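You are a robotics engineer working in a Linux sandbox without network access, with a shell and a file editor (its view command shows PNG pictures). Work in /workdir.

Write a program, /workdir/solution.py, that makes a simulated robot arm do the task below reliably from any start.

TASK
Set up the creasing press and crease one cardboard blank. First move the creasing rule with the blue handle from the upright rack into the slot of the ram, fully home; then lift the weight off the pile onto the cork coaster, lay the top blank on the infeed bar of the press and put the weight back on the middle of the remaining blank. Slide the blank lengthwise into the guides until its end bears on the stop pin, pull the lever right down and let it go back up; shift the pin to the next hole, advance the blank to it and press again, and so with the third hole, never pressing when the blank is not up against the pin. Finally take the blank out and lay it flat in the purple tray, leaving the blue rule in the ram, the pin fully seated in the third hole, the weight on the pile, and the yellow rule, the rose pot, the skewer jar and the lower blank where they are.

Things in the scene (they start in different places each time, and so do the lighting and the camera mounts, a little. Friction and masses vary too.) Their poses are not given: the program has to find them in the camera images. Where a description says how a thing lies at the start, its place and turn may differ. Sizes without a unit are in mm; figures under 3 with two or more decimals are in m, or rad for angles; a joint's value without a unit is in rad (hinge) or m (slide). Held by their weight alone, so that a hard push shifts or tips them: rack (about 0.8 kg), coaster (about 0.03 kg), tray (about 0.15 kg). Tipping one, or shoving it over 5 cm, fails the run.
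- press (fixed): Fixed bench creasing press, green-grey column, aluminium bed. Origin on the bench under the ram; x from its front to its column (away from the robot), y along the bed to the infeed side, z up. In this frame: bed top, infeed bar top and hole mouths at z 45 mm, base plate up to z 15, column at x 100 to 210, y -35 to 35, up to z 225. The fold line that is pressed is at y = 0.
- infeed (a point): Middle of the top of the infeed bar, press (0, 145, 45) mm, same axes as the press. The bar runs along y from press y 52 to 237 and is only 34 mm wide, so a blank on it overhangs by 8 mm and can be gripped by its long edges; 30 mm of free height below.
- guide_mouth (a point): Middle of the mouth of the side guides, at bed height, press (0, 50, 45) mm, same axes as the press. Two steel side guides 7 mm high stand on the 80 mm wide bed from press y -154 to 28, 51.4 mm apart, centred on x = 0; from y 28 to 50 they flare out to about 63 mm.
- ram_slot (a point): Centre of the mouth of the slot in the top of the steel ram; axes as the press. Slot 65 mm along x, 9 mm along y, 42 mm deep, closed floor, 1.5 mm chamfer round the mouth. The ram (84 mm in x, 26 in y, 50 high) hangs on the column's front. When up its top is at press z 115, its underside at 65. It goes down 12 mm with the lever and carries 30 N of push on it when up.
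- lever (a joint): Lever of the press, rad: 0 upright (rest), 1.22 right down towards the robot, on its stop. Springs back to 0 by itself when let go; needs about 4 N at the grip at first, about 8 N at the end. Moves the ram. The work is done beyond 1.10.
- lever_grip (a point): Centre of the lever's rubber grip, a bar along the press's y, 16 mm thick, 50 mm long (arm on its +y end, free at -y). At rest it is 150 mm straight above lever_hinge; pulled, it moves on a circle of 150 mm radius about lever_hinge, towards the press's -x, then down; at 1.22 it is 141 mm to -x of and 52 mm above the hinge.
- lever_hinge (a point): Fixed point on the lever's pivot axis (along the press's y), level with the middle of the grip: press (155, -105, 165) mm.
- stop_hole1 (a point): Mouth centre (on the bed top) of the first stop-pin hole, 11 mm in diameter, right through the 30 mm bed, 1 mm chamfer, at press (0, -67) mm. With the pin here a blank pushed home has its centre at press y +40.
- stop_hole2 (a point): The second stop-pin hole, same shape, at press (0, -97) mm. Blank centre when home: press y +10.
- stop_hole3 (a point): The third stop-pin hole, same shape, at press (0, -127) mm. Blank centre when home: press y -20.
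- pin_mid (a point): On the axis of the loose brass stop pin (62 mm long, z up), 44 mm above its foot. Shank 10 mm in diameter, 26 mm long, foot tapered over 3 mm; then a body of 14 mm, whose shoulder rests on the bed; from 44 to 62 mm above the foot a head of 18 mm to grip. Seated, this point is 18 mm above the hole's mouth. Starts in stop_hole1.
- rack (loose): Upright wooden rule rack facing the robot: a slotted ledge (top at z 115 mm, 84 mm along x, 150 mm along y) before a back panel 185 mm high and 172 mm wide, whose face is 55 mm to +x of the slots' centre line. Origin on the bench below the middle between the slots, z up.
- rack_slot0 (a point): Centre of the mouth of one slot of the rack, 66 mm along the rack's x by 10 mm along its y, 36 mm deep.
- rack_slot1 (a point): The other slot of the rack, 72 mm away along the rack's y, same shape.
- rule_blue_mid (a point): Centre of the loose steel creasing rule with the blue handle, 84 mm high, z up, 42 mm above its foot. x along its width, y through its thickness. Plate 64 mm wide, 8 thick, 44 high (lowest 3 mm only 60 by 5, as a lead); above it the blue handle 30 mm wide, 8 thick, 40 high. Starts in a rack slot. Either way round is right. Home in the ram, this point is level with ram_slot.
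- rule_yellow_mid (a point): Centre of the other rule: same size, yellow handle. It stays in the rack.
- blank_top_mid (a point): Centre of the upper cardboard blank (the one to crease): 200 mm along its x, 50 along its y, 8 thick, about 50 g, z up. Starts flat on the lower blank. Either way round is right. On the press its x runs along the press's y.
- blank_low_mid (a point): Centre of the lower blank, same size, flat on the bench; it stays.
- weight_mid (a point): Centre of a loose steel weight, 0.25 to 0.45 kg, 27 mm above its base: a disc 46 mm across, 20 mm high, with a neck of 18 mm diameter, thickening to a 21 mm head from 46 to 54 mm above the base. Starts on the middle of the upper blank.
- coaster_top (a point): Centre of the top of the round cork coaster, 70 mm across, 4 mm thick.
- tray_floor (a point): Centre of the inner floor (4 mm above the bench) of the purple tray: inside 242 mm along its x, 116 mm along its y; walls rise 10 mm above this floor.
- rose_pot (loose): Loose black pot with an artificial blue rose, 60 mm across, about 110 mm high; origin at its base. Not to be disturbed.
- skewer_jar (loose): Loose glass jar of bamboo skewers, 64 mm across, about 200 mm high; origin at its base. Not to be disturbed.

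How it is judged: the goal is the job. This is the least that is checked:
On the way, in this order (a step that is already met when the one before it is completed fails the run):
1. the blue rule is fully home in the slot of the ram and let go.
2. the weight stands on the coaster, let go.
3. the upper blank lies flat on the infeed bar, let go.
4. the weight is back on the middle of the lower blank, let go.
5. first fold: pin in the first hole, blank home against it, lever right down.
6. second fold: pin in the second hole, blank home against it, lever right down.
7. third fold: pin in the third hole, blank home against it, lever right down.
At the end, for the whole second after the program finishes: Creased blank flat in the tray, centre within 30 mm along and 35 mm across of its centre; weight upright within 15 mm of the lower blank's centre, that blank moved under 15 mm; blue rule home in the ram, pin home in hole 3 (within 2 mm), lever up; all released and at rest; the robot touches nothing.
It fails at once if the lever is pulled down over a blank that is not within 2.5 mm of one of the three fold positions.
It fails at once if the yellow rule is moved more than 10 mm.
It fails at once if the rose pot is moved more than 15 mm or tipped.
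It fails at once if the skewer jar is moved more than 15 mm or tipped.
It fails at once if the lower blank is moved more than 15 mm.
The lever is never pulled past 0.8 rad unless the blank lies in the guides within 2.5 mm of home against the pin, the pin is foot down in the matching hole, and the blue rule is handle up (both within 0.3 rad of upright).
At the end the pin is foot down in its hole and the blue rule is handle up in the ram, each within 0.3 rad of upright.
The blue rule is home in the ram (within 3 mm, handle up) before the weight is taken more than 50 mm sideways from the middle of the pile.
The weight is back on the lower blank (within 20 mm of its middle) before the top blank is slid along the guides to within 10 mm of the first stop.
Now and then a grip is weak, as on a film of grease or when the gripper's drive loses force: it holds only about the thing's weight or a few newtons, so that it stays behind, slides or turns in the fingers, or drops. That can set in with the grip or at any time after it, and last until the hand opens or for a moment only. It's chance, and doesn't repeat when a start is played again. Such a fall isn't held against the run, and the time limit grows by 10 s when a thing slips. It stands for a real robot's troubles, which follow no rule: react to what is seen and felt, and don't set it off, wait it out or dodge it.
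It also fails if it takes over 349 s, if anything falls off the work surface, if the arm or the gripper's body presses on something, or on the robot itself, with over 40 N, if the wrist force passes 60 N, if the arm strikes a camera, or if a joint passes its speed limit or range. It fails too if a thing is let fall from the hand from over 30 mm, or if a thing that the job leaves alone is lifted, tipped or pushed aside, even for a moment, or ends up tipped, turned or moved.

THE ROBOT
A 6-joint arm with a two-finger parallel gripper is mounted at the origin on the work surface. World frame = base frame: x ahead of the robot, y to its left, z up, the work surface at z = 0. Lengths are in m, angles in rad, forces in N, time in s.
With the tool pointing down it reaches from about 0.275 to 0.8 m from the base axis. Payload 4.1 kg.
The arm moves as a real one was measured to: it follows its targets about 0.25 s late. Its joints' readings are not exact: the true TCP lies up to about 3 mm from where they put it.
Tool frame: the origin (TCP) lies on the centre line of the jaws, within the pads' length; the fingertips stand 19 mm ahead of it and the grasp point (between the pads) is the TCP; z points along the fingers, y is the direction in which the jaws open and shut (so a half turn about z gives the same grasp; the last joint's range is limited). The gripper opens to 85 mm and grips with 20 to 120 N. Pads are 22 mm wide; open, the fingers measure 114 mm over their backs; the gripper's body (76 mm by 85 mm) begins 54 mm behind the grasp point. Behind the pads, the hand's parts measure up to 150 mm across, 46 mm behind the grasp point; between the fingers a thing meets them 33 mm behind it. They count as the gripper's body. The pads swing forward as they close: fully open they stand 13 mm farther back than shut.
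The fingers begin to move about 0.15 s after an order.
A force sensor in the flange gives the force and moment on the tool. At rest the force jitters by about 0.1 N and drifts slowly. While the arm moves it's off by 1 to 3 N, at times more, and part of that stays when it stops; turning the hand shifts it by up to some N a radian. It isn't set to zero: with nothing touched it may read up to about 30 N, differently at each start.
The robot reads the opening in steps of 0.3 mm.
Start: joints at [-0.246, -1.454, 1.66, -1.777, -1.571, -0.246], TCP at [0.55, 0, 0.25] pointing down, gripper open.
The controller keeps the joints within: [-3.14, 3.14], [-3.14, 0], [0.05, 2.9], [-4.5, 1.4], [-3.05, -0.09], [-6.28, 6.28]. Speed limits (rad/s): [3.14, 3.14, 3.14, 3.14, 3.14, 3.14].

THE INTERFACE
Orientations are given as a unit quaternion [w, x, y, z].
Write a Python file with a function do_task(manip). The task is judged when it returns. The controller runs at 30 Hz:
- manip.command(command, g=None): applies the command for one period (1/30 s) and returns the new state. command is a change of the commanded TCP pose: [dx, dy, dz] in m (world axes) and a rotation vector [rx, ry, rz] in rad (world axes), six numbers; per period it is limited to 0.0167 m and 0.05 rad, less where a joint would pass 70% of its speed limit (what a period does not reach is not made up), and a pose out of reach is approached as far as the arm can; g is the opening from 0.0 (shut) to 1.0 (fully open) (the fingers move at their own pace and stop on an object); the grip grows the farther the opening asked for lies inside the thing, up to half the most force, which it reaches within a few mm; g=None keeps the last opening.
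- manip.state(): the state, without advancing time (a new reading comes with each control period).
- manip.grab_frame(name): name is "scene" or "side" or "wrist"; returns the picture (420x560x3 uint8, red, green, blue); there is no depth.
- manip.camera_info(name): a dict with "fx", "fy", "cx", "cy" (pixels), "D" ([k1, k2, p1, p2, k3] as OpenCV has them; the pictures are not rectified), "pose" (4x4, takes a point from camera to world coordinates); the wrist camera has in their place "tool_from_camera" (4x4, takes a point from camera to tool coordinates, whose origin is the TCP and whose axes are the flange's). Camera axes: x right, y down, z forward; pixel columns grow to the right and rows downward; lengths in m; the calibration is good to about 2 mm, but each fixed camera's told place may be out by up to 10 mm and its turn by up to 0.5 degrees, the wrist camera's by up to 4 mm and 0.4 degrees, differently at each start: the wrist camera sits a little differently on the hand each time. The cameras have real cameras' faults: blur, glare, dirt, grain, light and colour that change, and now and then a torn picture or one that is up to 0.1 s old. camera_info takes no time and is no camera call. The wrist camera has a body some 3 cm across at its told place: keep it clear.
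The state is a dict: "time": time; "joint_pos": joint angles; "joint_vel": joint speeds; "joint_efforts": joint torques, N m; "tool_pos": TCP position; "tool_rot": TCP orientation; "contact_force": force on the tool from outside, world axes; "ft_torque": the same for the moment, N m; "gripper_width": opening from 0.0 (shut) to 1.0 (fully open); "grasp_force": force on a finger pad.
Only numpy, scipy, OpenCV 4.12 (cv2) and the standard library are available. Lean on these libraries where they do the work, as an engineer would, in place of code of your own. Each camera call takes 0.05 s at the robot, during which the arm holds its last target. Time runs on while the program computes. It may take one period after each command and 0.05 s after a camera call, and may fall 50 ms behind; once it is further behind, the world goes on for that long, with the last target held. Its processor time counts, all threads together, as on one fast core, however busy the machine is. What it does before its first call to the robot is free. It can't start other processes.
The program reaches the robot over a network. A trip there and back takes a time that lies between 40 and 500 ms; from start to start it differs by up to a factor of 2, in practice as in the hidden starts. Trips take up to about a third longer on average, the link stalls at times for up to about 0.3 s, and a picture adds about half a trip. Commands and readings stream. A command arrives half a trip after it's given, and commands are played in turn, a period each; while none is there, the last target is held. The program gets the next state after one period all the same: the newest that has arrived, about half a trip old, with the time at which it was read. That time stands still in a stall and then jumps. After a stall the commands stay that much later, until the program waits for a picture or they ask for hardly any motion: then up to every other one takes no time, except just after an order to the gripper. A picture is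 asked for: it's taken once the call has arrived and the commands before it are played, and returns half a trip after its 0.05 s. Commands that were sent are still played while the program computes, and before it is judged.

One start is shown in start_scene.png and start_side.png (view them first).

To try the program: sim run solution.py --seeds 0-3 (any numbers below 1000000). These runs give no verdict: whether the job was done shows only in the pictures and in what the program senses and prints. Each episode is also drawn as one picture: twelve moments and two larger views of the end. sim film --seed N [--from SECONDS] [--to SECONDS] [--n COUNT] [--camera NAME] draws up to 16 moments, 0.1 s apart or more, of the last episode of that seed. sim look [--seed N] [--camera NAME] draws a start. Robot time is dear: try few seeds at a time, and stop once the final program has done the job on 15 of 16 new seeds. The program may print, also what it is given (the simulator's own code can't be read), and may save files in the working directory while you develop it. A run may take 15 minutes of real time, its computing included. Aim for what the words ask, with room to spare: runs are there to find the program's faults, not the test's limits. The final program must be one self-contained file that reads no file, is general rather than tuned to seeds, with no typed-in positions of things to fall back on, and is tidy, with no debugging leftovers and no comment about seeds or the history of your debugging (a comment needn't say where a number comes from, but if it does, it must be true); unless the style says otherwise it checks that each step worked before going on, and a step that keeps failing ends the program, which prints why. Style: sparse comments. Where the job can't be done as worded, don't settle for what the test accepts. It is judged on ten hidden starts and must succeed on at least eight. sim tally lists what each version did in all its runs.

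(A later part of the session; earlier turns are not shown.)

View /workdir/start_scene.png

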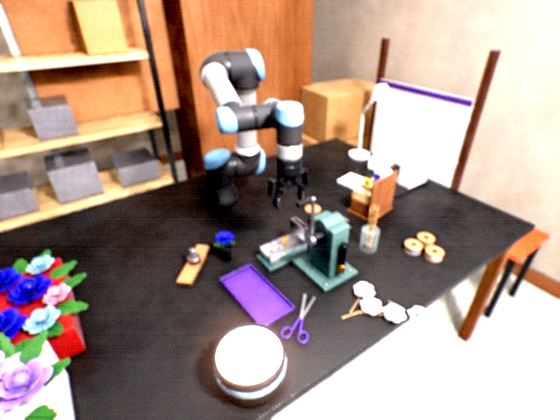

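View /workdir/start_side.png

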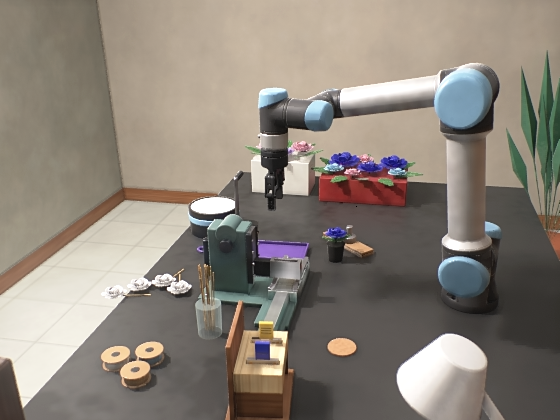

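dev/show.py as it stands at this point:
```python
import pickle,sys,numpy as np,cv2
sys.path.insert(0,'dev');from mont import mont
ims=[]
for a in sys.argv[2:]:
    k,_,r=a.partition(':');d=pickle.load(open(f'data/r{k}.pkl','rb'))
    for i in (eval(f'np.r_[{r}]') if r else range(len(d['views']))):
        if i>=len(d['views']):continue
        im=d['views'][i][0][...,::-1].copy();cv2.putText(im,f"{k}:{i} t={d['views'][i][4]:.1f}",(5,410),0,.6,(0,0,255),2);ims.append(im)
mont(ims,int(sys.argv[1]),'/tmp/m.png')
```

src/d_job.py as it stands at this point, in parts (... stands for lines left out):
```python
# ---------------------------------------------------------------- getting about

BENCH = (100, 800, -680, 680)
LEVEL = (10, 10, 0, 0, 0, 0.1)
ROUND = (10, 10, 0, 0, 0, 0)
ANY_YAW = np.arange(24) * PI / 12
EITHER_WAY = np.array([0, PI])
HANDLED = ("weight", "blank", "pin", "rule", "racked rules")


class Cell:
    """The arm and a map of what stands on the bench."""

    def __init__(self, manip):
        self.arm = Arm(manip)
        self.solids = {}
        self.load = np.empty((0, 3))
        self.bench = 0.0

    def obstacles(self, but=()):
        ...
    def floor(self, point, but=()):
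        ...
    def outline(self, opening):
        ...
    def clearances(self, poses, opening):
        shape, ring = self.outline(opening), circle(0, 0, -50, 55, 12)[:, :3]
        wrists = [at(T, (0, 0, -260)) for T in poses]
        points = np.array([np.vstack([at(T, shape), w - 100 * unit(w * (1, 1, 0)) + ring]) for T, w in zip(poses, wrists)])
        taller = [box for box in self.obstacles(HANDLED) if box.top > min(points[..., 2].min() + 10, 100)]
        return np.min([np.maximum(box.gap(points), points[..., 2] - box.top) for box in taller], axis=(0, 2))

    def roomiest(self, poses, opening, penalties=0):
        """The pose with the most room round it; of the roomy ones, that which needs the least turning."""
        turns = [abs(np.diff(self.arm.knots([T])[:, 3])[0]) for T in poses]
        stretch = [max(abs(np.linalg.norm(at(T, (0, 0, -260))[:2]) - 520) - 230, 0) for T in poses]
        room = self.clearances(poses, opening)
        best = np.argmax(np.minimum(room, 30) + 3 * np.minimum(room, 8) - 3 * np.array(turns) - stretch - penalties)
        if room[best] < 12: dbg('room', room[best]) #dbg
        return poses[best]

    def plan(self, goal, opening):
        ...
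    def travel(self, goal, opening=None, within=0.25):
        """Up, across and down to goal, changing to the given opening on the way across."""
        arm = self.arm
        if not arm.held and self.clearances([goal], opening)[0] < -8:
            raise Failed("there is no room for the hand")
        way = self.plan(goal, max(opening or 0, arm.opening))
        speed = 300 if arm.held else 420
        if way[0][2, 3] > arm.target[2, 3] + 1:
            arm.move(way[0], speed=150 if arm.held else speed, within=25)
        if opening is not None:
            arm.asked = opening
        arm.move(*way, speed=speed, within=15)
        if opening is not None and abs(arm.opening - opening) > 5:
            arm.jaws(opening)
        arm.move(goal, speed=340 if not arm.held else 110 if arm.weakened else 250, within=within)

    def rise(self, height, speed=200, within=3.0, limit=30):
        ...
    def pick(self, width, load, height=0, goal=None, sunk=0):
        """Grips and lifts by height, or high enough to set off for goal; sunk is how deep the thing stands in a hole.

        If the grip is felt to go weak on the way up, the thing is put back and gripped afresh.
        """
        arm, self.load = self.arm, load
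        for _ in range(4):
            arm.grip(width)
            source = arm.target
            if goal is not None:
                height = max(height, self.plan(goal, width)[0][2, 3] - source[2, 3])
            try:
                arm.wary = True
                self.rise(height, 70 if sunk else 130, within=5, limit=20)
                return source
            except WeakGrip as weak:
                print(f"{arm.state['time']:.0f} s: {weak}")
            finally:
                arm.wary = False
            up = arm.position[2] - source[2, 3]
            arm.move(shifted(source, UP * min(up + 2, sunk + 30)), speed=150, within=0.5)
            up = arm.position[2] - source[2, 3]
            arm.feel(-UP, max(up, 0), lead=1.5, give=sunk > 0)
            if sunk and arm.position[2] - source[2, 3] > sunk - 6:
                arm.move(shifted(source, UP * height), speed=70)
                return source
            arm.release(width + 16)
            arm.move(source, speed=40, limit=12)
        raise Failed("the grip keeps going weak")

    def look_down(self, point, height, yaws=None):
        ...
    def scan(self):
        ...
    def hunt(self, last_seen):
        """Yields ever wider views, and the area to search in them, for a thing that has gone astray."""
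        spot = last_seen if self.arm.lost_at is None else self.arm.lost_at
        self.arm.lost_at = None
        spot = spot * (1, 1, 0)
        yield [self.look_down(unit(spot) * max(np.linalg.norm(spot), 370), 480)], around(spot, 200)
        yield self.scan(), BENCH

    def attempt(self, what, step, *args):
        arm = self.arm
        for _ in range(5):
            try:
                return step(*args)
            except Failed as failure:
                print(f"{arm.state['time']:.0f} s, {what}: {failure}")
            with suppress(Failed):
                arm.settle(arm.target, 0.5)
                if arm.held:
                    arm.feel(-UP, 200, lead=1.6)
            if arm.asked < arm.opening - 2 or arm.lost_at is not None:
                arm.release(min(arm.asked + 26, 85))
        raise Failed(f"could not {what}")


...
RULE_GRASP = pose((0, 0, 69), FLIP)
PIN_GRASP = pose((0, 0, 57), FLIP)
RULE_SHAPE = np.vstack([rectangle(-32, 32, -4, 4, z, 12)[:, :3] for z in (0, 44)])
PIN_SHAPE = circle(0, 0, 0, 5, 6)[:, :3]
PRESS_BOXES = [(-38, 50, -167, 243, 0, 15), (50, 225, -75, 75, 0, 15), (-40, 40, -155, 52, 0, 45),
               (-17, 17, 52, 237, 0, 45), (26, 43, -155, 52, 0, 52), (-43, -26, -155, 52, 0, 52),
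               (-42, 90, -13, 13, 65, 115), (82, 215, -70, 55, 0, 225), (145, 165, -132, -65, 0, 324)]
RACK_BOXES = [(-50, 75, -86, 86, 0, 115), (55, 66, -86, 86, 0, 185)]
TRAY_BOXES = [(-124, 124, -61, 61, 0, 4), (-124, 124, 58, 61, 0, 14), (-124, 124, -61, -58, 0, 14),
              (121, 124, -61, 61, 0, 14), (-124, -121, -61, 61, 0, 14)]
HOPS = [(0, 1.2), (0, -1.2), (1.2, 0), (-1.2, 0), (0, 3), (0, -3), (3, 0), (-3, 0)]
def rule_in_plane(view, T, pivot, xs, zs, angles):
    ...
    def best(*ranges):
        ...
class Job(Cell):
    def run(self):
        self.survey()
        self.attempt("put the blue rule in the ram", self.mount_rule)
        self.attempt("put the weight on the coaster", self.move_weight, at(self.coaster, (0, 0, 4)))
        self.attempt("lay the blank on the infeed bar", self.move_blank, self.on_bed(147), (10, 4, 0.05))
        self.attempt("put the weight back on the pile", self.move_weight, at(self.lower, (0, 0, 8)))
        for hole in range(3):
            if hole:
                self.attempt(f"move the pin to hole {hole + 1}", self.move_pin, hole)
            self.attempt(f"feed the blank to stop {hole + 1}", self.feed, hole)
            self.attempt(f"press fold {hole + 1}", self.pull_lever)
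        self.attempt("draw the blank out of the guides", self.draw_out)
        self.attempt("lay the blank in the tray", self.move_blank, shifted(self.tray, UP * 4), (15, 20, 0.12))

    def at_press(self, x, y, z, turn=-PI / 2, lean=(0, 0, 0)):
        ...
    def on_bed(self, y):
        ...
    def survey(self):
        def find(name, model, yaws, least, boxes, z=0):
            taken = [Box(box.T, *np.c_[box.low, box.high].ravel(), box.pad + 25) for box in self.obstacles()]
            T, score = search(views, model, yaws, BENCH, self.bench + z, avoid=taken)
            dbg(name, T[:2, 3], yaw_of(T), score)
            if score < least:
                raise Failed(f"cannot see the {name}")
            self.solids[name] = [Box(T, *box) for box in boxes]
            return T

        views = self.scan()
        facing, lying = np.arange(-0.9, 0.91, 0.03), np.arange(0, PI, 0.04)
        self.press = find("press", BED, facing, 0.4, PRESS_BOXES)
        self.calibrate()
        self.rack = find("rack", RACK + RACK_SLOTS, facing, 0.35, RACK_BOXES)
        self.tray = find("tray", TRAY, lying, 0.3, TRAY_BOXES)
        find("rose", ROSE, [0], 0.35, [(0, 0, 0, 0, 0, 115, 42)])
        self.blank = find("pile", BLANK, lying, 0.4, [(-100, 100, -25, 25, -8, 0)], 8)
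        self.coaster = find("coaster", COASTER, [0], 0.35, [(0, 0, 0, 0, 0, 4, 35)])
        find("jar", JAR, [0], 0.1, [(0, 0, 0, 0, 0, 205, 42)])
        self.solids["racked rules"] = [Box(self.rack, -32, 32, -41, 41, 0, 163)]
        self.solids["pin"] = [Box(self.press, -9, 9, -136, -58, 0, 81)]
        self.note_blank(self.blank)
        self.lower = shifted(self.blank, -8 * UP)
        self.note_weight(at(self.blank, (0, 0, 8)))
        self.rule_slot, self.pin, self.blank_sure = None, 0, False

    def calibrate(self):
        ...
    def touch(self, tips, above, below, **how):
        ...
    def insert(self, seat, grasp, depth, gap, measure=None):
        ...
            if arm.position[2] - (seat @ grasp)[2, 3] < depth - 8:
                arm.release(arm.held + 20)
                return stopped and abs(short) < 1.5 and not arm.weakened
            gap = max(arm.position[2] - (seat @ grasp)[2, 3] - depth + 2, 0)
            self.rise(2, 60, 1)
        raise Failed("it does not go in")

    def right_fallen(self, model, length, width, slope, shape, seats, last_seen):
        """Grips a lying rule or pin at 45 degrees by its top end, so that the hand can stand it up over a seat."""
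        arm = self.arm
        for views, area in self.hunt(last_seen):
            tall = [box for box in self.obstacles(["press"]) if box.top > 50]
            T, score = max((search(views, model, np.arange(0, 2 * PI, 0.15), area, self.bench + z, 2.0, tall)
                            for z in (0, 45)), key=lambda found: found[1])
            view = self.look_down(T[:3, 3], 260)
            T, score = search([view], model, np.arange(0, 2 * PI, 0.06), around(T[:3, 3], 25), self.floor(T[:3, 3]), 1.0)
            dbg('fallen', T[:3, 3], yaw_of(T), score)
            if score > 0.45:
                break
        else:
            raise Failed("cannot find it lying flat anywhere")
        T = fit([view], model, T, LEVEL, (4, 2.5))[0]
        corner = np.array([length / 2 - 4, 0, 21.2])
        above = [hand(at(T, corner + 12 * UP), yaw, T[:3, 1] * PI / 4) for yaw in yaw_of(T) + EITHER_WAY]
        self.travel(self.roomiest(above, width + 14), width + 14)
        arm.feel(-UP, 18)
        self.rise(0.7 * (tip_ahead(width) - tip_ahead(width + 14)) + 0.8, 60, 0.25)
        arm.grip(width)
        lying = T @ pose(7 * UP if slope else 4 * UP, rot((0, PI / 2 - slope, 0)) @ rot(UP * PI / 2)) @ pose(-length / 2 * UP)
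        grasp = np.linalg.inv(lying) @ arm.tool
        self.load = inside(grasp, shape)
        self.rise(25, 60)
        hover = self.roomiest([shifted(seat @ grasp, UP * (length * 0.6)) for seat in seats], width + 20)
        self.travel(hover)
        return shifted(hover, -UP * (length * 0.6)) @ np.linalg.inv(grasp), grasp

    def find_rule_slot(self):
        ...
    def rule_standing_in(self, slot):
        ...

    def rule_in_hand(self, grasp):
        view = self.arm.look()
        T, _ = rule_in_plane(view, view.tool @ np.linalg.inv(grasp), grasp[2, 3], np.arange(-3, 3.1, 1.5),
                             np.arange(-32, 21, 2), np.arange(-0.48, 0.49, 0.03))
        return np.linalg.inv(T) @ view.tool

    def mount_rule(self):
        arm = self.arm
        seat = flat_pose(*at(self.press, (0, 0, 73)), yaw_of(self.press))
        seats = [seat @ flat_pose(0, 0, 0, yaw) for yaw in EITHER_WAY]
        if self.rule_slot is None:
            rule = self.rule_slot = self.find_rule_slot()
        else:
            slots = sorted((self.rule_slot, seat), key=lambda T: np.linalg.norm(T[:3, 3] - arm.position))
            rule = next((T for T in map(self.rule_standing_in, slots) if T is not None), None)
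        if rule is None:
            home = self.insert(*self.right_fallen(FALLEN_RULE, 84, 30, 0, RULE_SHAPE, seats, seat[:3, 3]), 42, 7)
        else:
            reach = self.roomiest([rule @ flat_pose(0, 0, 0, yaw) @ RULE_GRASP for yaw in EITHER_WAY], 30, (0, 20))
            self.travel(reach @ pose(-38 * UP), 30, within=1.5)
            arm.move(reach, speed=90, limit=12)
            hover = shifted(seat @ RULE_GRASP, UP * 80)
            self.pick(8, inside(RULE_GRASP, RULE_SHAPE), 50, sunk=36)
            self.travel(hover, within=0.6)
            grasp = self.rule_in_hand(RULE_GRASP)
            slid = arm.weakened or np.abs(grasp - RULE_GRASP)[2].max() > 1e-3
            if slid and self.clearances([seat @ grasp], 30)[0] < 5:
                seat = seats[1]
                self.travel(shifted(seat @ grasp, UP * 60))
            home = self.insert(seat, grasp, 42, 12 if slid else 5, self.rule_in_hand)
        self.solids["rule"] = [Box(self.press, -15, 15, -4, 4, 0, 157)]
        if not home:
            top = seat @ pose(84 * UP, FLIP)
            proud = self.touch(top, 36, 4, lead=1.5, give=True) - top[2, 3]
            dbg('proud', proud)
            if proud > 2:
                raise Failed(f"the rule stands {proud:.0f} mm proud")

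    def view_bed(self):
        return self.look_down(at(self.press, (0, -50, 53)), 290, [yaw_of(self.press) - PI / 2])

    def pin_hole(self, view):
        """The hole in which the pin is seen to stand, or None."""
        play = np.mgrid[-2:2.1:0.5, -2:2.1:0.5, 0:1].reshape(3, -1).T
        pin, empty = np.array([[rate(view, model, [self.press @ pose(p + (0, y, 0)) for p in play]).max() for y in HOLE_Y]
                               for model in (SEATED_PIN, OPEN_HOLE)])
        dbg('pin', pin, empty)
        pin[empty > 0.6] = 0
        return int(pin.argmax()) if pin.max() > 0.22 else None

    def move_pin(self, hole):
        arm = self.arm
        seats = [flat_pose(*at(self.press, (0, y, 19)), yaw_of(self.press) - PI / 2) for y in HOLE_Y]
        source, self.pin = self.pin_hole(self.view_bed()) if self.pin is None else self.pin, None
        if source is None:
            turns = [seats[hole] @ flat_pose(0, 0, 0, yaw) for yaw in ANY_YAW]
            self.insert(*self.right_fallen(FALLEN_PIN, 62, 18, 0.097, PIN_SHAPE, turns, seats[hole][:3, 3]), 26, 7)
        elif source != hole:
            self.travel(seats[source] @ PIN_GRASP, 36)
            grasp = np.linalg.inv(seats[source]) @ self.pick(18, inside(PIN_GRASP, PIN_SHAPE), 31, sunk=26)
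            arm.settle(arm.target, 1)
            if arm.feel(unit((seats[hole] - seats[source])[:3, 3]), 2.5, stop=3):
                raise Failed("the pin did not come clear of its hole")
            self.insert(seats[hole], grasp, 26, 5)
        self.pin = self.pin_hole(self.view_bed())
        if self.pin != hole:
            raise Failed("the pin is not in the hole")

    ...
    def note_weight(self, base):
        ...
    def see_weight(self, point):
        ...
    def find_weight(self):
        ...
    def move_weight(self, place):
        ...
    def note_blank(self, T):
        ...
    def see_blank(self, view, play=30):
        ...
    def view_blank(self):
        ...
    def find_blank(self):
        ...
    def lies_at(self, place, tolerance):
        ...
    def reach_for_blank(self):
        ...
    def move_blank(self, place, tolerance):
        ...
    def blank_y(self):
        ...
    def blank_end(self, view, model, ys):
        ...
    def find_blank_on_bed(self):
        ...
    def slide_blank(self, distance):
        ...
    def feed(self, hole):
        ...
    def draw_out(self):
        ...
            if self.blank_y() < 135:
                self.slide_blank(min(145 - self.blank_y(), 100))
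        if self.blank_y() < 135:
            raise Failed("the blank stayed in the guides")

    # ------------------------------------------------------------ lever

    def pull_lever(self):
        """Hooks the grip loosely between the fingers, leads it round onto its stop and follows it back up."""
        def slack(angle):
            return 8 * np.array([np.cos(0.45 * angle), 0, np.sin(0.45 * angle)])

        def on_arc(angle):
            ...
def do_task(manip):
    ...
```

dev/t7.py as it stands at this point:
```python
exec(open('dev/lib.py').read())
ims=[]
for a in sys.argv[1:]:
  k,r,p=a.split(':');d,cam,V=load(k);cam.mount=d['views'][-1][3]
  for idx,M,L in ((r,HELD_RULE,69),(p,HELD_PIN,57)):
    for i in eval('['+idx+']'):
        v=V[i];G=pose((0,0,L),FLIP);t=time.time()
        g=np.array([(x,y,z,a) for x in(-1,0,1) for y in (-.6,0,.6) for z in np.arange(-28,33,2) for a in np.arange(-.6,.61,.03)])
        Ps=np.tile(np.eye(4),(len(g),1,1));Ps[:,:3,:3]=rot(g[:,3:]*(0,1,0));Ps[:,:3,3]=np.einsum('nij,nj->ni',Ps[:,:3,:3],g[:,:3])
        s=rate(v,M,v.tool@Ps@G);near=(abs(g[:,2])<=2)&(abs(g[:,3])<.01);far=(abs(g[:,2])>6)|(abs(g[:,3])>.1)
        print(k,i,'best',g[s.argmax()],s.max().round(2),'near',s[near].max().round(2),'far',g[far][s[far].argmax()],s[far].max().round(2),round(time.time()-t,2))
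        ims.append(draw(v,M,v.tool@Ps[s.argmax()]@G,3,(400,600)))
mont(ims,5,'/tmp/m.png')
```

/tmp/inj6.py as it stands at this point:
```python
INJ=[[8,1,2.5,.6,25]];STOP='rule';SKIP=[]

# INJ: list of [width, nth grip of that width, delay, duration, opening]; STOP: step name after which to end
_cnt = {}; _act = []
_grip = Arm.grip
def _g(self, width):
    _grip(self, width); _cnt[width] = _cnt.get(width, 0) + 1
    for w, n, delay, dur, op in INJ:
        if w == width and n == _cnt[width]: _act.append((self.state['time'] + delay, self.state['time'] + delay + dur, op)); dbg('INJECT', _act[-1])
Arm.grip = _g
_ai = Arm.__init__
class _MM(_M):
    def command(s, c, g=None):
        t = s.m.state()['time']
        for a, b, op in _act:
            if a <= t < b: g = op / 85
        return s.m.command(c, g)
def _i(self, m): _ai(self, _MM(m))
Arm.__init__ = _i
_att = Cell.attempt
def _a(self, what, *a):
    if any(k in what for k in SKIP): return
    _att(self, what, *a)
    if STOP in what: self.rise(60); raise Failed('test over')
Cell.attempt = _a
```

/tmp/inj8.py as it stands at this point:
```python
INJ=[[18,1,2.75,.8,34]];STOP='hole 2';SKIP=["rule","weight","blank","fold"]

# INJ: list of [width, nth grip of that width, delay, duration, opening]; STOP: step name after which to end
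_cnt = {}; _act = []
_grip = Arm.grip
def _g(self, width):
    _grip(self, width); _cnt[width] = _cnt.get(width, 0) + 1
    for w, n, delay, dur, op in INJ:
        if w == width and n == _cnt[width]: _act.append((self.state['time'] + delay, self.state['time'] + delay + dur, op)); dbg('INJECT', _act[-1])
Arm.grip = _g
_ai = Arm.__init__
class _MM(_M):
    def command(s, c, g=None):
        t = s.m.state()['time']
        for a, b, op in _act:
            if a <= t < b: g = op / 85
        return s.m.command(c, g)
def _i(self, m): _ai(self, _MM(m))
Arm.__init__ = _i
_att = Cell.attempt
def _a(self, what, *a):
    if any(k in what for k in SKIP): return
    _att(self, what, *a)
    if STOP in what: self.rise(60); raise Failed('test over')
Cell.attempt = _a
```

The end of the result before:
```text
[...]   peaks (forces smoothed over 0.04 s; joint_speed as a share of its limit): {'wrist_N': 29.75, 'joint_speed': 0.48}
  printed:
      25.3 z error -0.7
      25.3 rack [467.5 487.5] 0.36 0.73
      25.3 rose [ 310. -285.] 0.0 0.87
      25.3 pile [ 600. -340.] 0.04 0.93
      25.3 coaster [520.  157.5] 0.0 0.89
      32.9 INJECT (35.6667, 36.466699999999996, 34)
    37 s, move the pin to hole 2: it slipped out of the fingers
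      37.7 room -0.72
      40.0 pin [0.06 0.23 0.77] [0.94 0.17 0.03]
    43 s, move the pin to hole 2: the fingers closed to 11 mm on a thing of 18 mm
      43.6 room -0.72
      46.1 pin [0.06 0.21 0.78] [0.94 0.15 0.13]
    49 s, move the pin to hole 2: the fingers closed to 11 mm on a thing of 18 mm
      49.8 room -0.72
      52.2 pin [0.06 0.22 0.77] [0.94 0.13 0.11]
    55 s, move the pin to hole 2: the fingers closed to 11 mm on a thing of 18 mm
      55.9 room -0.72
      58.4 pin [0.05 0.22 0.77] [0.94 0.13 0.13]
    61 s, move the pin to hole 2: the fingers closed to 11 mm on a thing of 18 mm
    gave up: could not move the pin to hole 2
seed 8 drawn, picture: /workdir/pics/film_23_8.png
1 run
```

```bash
cd /workdir; cp data/r8.pkl data/c8.pkl; cp data/r6.pkl data/d6.pkl; grep -e jar -e 'press \[' -e tray /tmp/out_8.txt; python3 dev/show.py 4 8:0:5 8:10:11 6:13:15
```

View /tmp/m.png

```text
       9.3 press [430.  -62.5] 0.06 0.91
      20.6 press [427.96 -66.19  -0.33] 0.04 0.94 [ 2.03  0.6  -0.33]
      25.3 tray [ 442.5 -512.5] 3.08 0.83
      25.3 jar [685. 355.] 0.0 0.46
```

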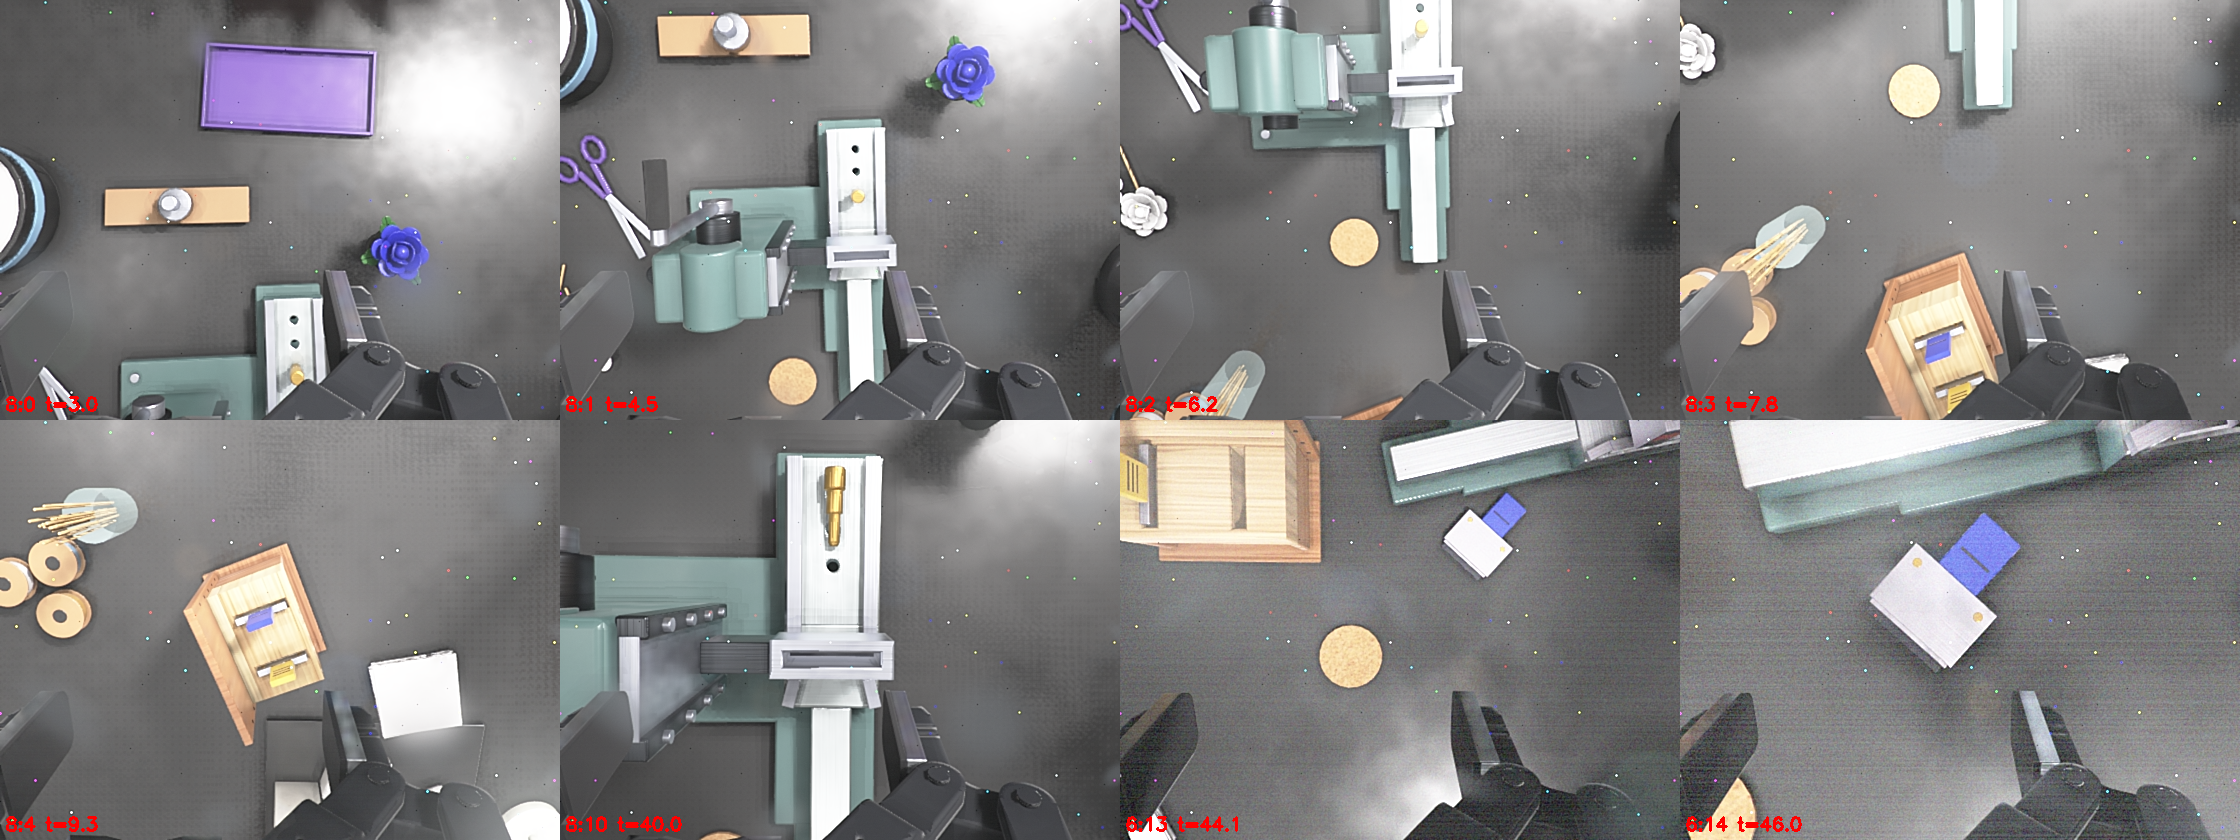

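```bash
cd /workdir; python3 - <<'E'
exec(open('dev/ed.py').read())
e=Ed('src/d_job.py')
e.r('\nHANDLED = ("weight", "blank", "pin", "rule", "racked rules")','').r('self.obstacles(HANDLED)','self.obstacles([self.handling])')
e.r('self.bench = 0.0\n','self.bench = 0.0\n        self.handling = None\n')
e.r('''    def attempt(self, what, step, *args):
        arm = self.arm
''','''    def attempt(self, what, thing, step, *args):
        arm, self.handling = self.arm, thing
''')
for a,t in (('mount_rule','rule'),('move_weight','weight'),('move_blank','blank'),('move_pin','pin'),('feed','blank'),('pull_lever','lever'),('draw_out','blank')):
    e.s=e.s.replace(f'", self.{a}',f'", "{t}", self.{a}')
e.r('self.solids["racked rules"] = [Box(self.rack, -32, 32, -41, 41, 0, 163)]','self.solids["rule"] = [Box(self.rack, -32, 32, -41, 41, 0, 163), Box(self.press, -15, 15, -4, 4, 0, 157)]')
e.r('        self.solids["rule"] = [Box(self.press, -15, 15, -4, 4, 0, 157)]\n','')
e.r('blue > 15','blue > 22')
e.span('    def right_fallen','        arm.feel(-UP, 18)','''    def find_fallen(self, model, last_seen):
        for views, area in self.hunt(last_seen):
            tall = [box for box in self.obstacles([self.handling]) if box.top > 60]
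            T, _ = max((search(views, model, np.arange(0, 2 * PI, 0.15), area, self.bench + z, 2.0, tall) for z in (0, 45)),
                       key=lambda found: found[1])
            view = self.look_down(T[:3, 3], 260)
            T, score = search([view], model, np.arange(0, 2 * PI, 0.06), around(T[:3, 3], 25), self.floor(T[:3, 3]), 1.0)
            dbg('fallen', T[:3, 3], yaw_of(T), score)
            if score > 0.45:
                return fit([view], model, T, LEVEL, (4, 2.5))[0]
        raise Failed("cannot find it lying flat anywhere")

    def right_fallen(self, T, length, width, slope, shape, seats):
        """Grips a lying rule or pin at 45 degrees by its top end, so that the hand can stand it up over a seat."""
        def aslant(T):
            return [T @ hand((length / 2 - 4, 0, 33), yaw, (0, PI / 4, 0)) for yaw in EITHER_WAY]

        arm = self.arm
        if self.merits([shifted(grasp, -12 * UP) for grasp in aslant(T)], width + 14).max() < 0:
            spots = [rot(UP * bearing) @ (r, 0, self.bench) for r in (340, 380, 420) for bearing in np.arange(-1, 1, 0.1)]
            spot = max(spots, key=lambda p: min(110, *(box.gap(p) for box in self.obstacles()))
                       - 0.05 * np.linalg.norm(p - T[:3, 3]))
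            places = [flat_pose(*spot, yaw) for yaw in ANY_YAW[::2]]
            place = max(places, key=lambda place: self.merits(aslant(place), width + 14).max())
            reach = self.roomiest([T @ hand((length / 2 - width * 0.7, 0, 31), yaw) for yaw in EITHER_WAY], width + 14)
            self.travel(reach, width + 14)
            arm.feel(-UP, 18)
            self.rise(2.5, 60, 0.25)
            hover = place @ np.linalg.inv(T) @ reach
            self.pick(width, circle(0, 0, 21, length * 0.75, 24)[:, :3], goal=hover)
            self.travel(hover)
            arm.feel(-UP, 18)
            arm.release(width + 14)
            T = self.find_fallen(FALLEN_PIN if slope else FALLEN_RULE, spot)
        self.travel(self.roomiest(aslant(T), width + 14), width + 14)
''')
e.span('''        arm.grip(width)
        lying''','        hover = self.roomiest([shifted(seat','''        lying = T @ pose(7 * UP if slope else 4 * UP, rot((0, PI / 2 - slope, 0)) @ rot(UP * PI / 2)) @ pose(-length / 2 * UP)
        grasp = np.linalg.inv(lying) @ arm.tool
        self.pick(width, inside(grasp, shape), 25)
''')
e.r('home = self.insert(*self.right_fallen(FALLEN_RULE, 84, 30, 0, RULE_SHAPE, seats, seat[:3, 3]), 42, 7)','lying = self.find_fallen(FALLEN_RULE, seat[:3, 3])\n            home = self.insert(*self.right_fallen(lying, 84, 30, 0, RULE_SHAPE, seats), 42, 7)')
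e.span('    def roomiest','    def plan','''    def merits(self, poses, opening):
        """Rates hand poses by the room round them, the turning they need and the arm's reach."""
        turns = np.array([abs(np.diff(self.arm.knots([T])[:, 3])[0]) for T in poses])
        stretch = [max(abs(np.linalg.norm(at(T, (0, 0, -260))[:2]) - 520) - 230, 0) for T in poses]
        room = self.clearances(poses, opening)
        return np.minimum(room, 30) + 3 * np.minimum(room, 8) - 3 * turns - stretch

    def roomiest(self, poses, opening, penalties=0):
        return poses[np.argmax(self.merits(poses, opening) - penalties)]

''')
e.r('''        way = self.plan(goal, max''','''        if goal[2, 3] < 130 and self.clearances([goal], opening or arm.opening)[0] < 7: dbg('room', goal[:3, 3], self.clearances([goal], opening or arm.opening)) #dbg
        way = self.plan(goal, max''')
e.span('    def pin_hole','        play = ','''    def pin_hole(self):
        """The hole in which the pin is seen to stand, or None."""
        view = self.view_bed()
        bed = at(self.press, (0, -90, 45))
        _, fallen = search([view], FALLEN_PIN, np.arange(0, 2 * PI, 0.1), around(bed, 70), bed[2], 1.5)
''')
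e.r("dbg('pin', pin, empty)","dbg('pin', pin, empty, fallen)").r('if pin.max() > 0.22 else','if pin.max() > 0.22 and fallen < 0.62 else')
e.s=e.s.replace('self.pin_hole(self.view_bed())','self.pin_hole()')
e.r('''            self.insert(*self.right_fallen(FALLEN_PIN, 62, 18, 0.097, PIN_SHAPE, turns, seats[hole][:3, 3]), 26, 7)''','''            lying = self.find_fallen(FALLEN_PIN, seats[hole][:3, 3])
            self.insert(*self.right_fallen(lying, 62, 18, 0.097, PIN_SHAPE, turns), 26, 7)''')
e.r('''                return step(*args)
''','''                step(*args)
                arm.lost_at = None
                return
''')
e.w()
E
cat src/*.py > /tmp/p.py; . dev/fn.sh
cat > dev/t9.py <<'E'
exec(open('dev/lib.py').read())
for k,b in (('b0',(23,25,27)),('b1',(25,27,29,31,33)),('c8',(10,))):
    d,cam,V=load(k);cam.mount=d['views'][-1][3];P=d['notes'][0][2];P[2,3]=-1.45;bed=at(P,(0,-90,45))
    print(k,[round(search([V[i]], FALLEN_PIN, np.arange(0, 2 * PI, 0.1), around(bed, 70), bed[2], 1.5)[1],2) for i in b])
    if k[0]=='b':
        v=V[11];T=v.tool@pose((0,0,69),FLIP);h=np.vstack([chain([(15, y, 50), (15, y, 84), (-12, y, 84)])[:, :3] for y in (-2, 2)])
        R=d['notes'][1][2]@pose((0,36 if k=='b0' else -36,79))
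        print('blue',[sample(v.shade("blue"), v.project(at(T, h[None]))).mean() - np.median(v.shade("blue")) for v,T in ((v,T),(V[10],R))])
E
python3 dev/t9.py
inj 6 '[[8,1,2.5,.6,25]]' rule '[]'
inj 8 '[[18,1,2.75,.8,34]]' 'hole 2' '["rule","weight","blank","fold"]'
```

```text
b0 [np.float32(0.44), np.float32(0.46), np.float32(0.5)]
blue [np.float32(96.75076), np.float32(0.0)]
b1 [np.float32(0.49), np.float32(0.48), np.float32(0.48), np.float32(0.47), np.float32(0.5)]
blue [np.float32(62.919403), np.float32(-2.8577569)]
c8 [np.float32(0.86)]
seed 6: ran (116.05 s, 5.78 s of it while the program computed)
  peaks (forces smoothed over 0.04 s; joint_speed as a share of its limit): {'wrist_N': 17.94, 'joint_speed': 0.68}
  printed:
      24.5 z error -2.33
      24.5 rack [535.  387.5] -0.27 0.72
      24.5 rose [ 375.  -112.5] 0.0 0.86
      24.5 pile [ 422.5 -487.5] 0.72 0.93
      24.5 coaster [355. 315.] 0.0 0.93
      30.2 rack [535.25 390.48  -1.53] 1.0 [-25.76  52.44]
      33.1 INJECT (35.6, 36.2, 25)
    37 s, put the blue rule in the ram: it slipped out of the fingers
      39.5   rule [1.25 1.2  0.   0.  ] 0.1
      39.5   rule [-1.5  -0.4   0.    0.62] 0.43
      39.5 standing 0.43 5.85
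      42.0   rule [-2.  0.  0.  0.] 0.01
      42.0   rule [-1.5  -0.4   3.    0.66] 0.36
      42.0 standing 0.36 -26.11
      46.0 fallen [452.29 129.61  -1.53] -0.94 0.89
      46.0 room [464.96 112.31  29.47] [5.12]
    52 s, put the blue rule in the ram: the fingers closed to 20 mm on a thing of 30 mm
      54.5   rule [1.75 1.2  0.   0.  ] 0.11
      54.5   rule [-1.5  -0.4   0.    0.62] 0.46
      54.5 standing 0.46 6.22
      56.9   rule [-0.75 -1.2   0.    0.  ] -0.01
      56.9   rule [-1.5  -0.4   3.    0.66] 0.38
      56.9 standing 0.38 -26.25
      61.6 fallen [451.11 129.09  -1.53] -0.94 0.88
      61.6 room [464.01 111.88  29.47] [5.12]
      78.9 fallen [386.85 164.56  -1.53] 2.64 0.88
      98.0 insert [0. 0.] (0, 0) True 37.65 [0.17 0.19 4.87]
      98.0 caught 23.7
     101.6 insert [-0.85  0.  ] (0, 0) True 37.5 [-0.44  0.57  6.07]
     101.6 caught 21.98
     113.2 insert [-1.7  0. ] (0, 0) True -0.49 [ 0.85 -0.08  6.18]
     113.2 caught -48.48
    gave up: test over
seed 6 drawn, picture: /workdir/pics/film_24_6.png
1 run
seed 8: ran (76.63 s, 3.69 s of it while the program computed)
  peaks (forces smoothed over 0.04 s; joint_speed as a share of its limit): {'wrist_N': 29.08, 'joint_speed': 0.57}
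  printed:
      25.4 z error -0.69
      25.4 rack [467.5 487.5] 0.36 0.73
      25.4 rose [ 310. -285.] 0.0 0.87
      25.4 pile [ 600. -340.] 0.04 0.93
      25.4 coaster [520.  157.5] 0.0 0.89
      33.1 INJECT (35.8583, 36.6583, 34)
    37 s, move the pin to hole 2: it slipped out of the fingers
      40.2 pin [0.05 0.22 0.77] [0.94 0.17 0.04] 0.86
      44.6 fallen [ 431.64 -180.06   43.98] -1.54 0.86
      67.7 insert [0. 0.] (0, 0) True 0.97 [-2.57 -0.23  8.76]
      67.7 caught -5.41
      74.3 pin [0.04 0.83 0.03] [0.93 0.17 0.92] 0.4
    gave up: test over
seed 8 drawn, picture: /workdir/pics/film_25_8.png
1 run
```

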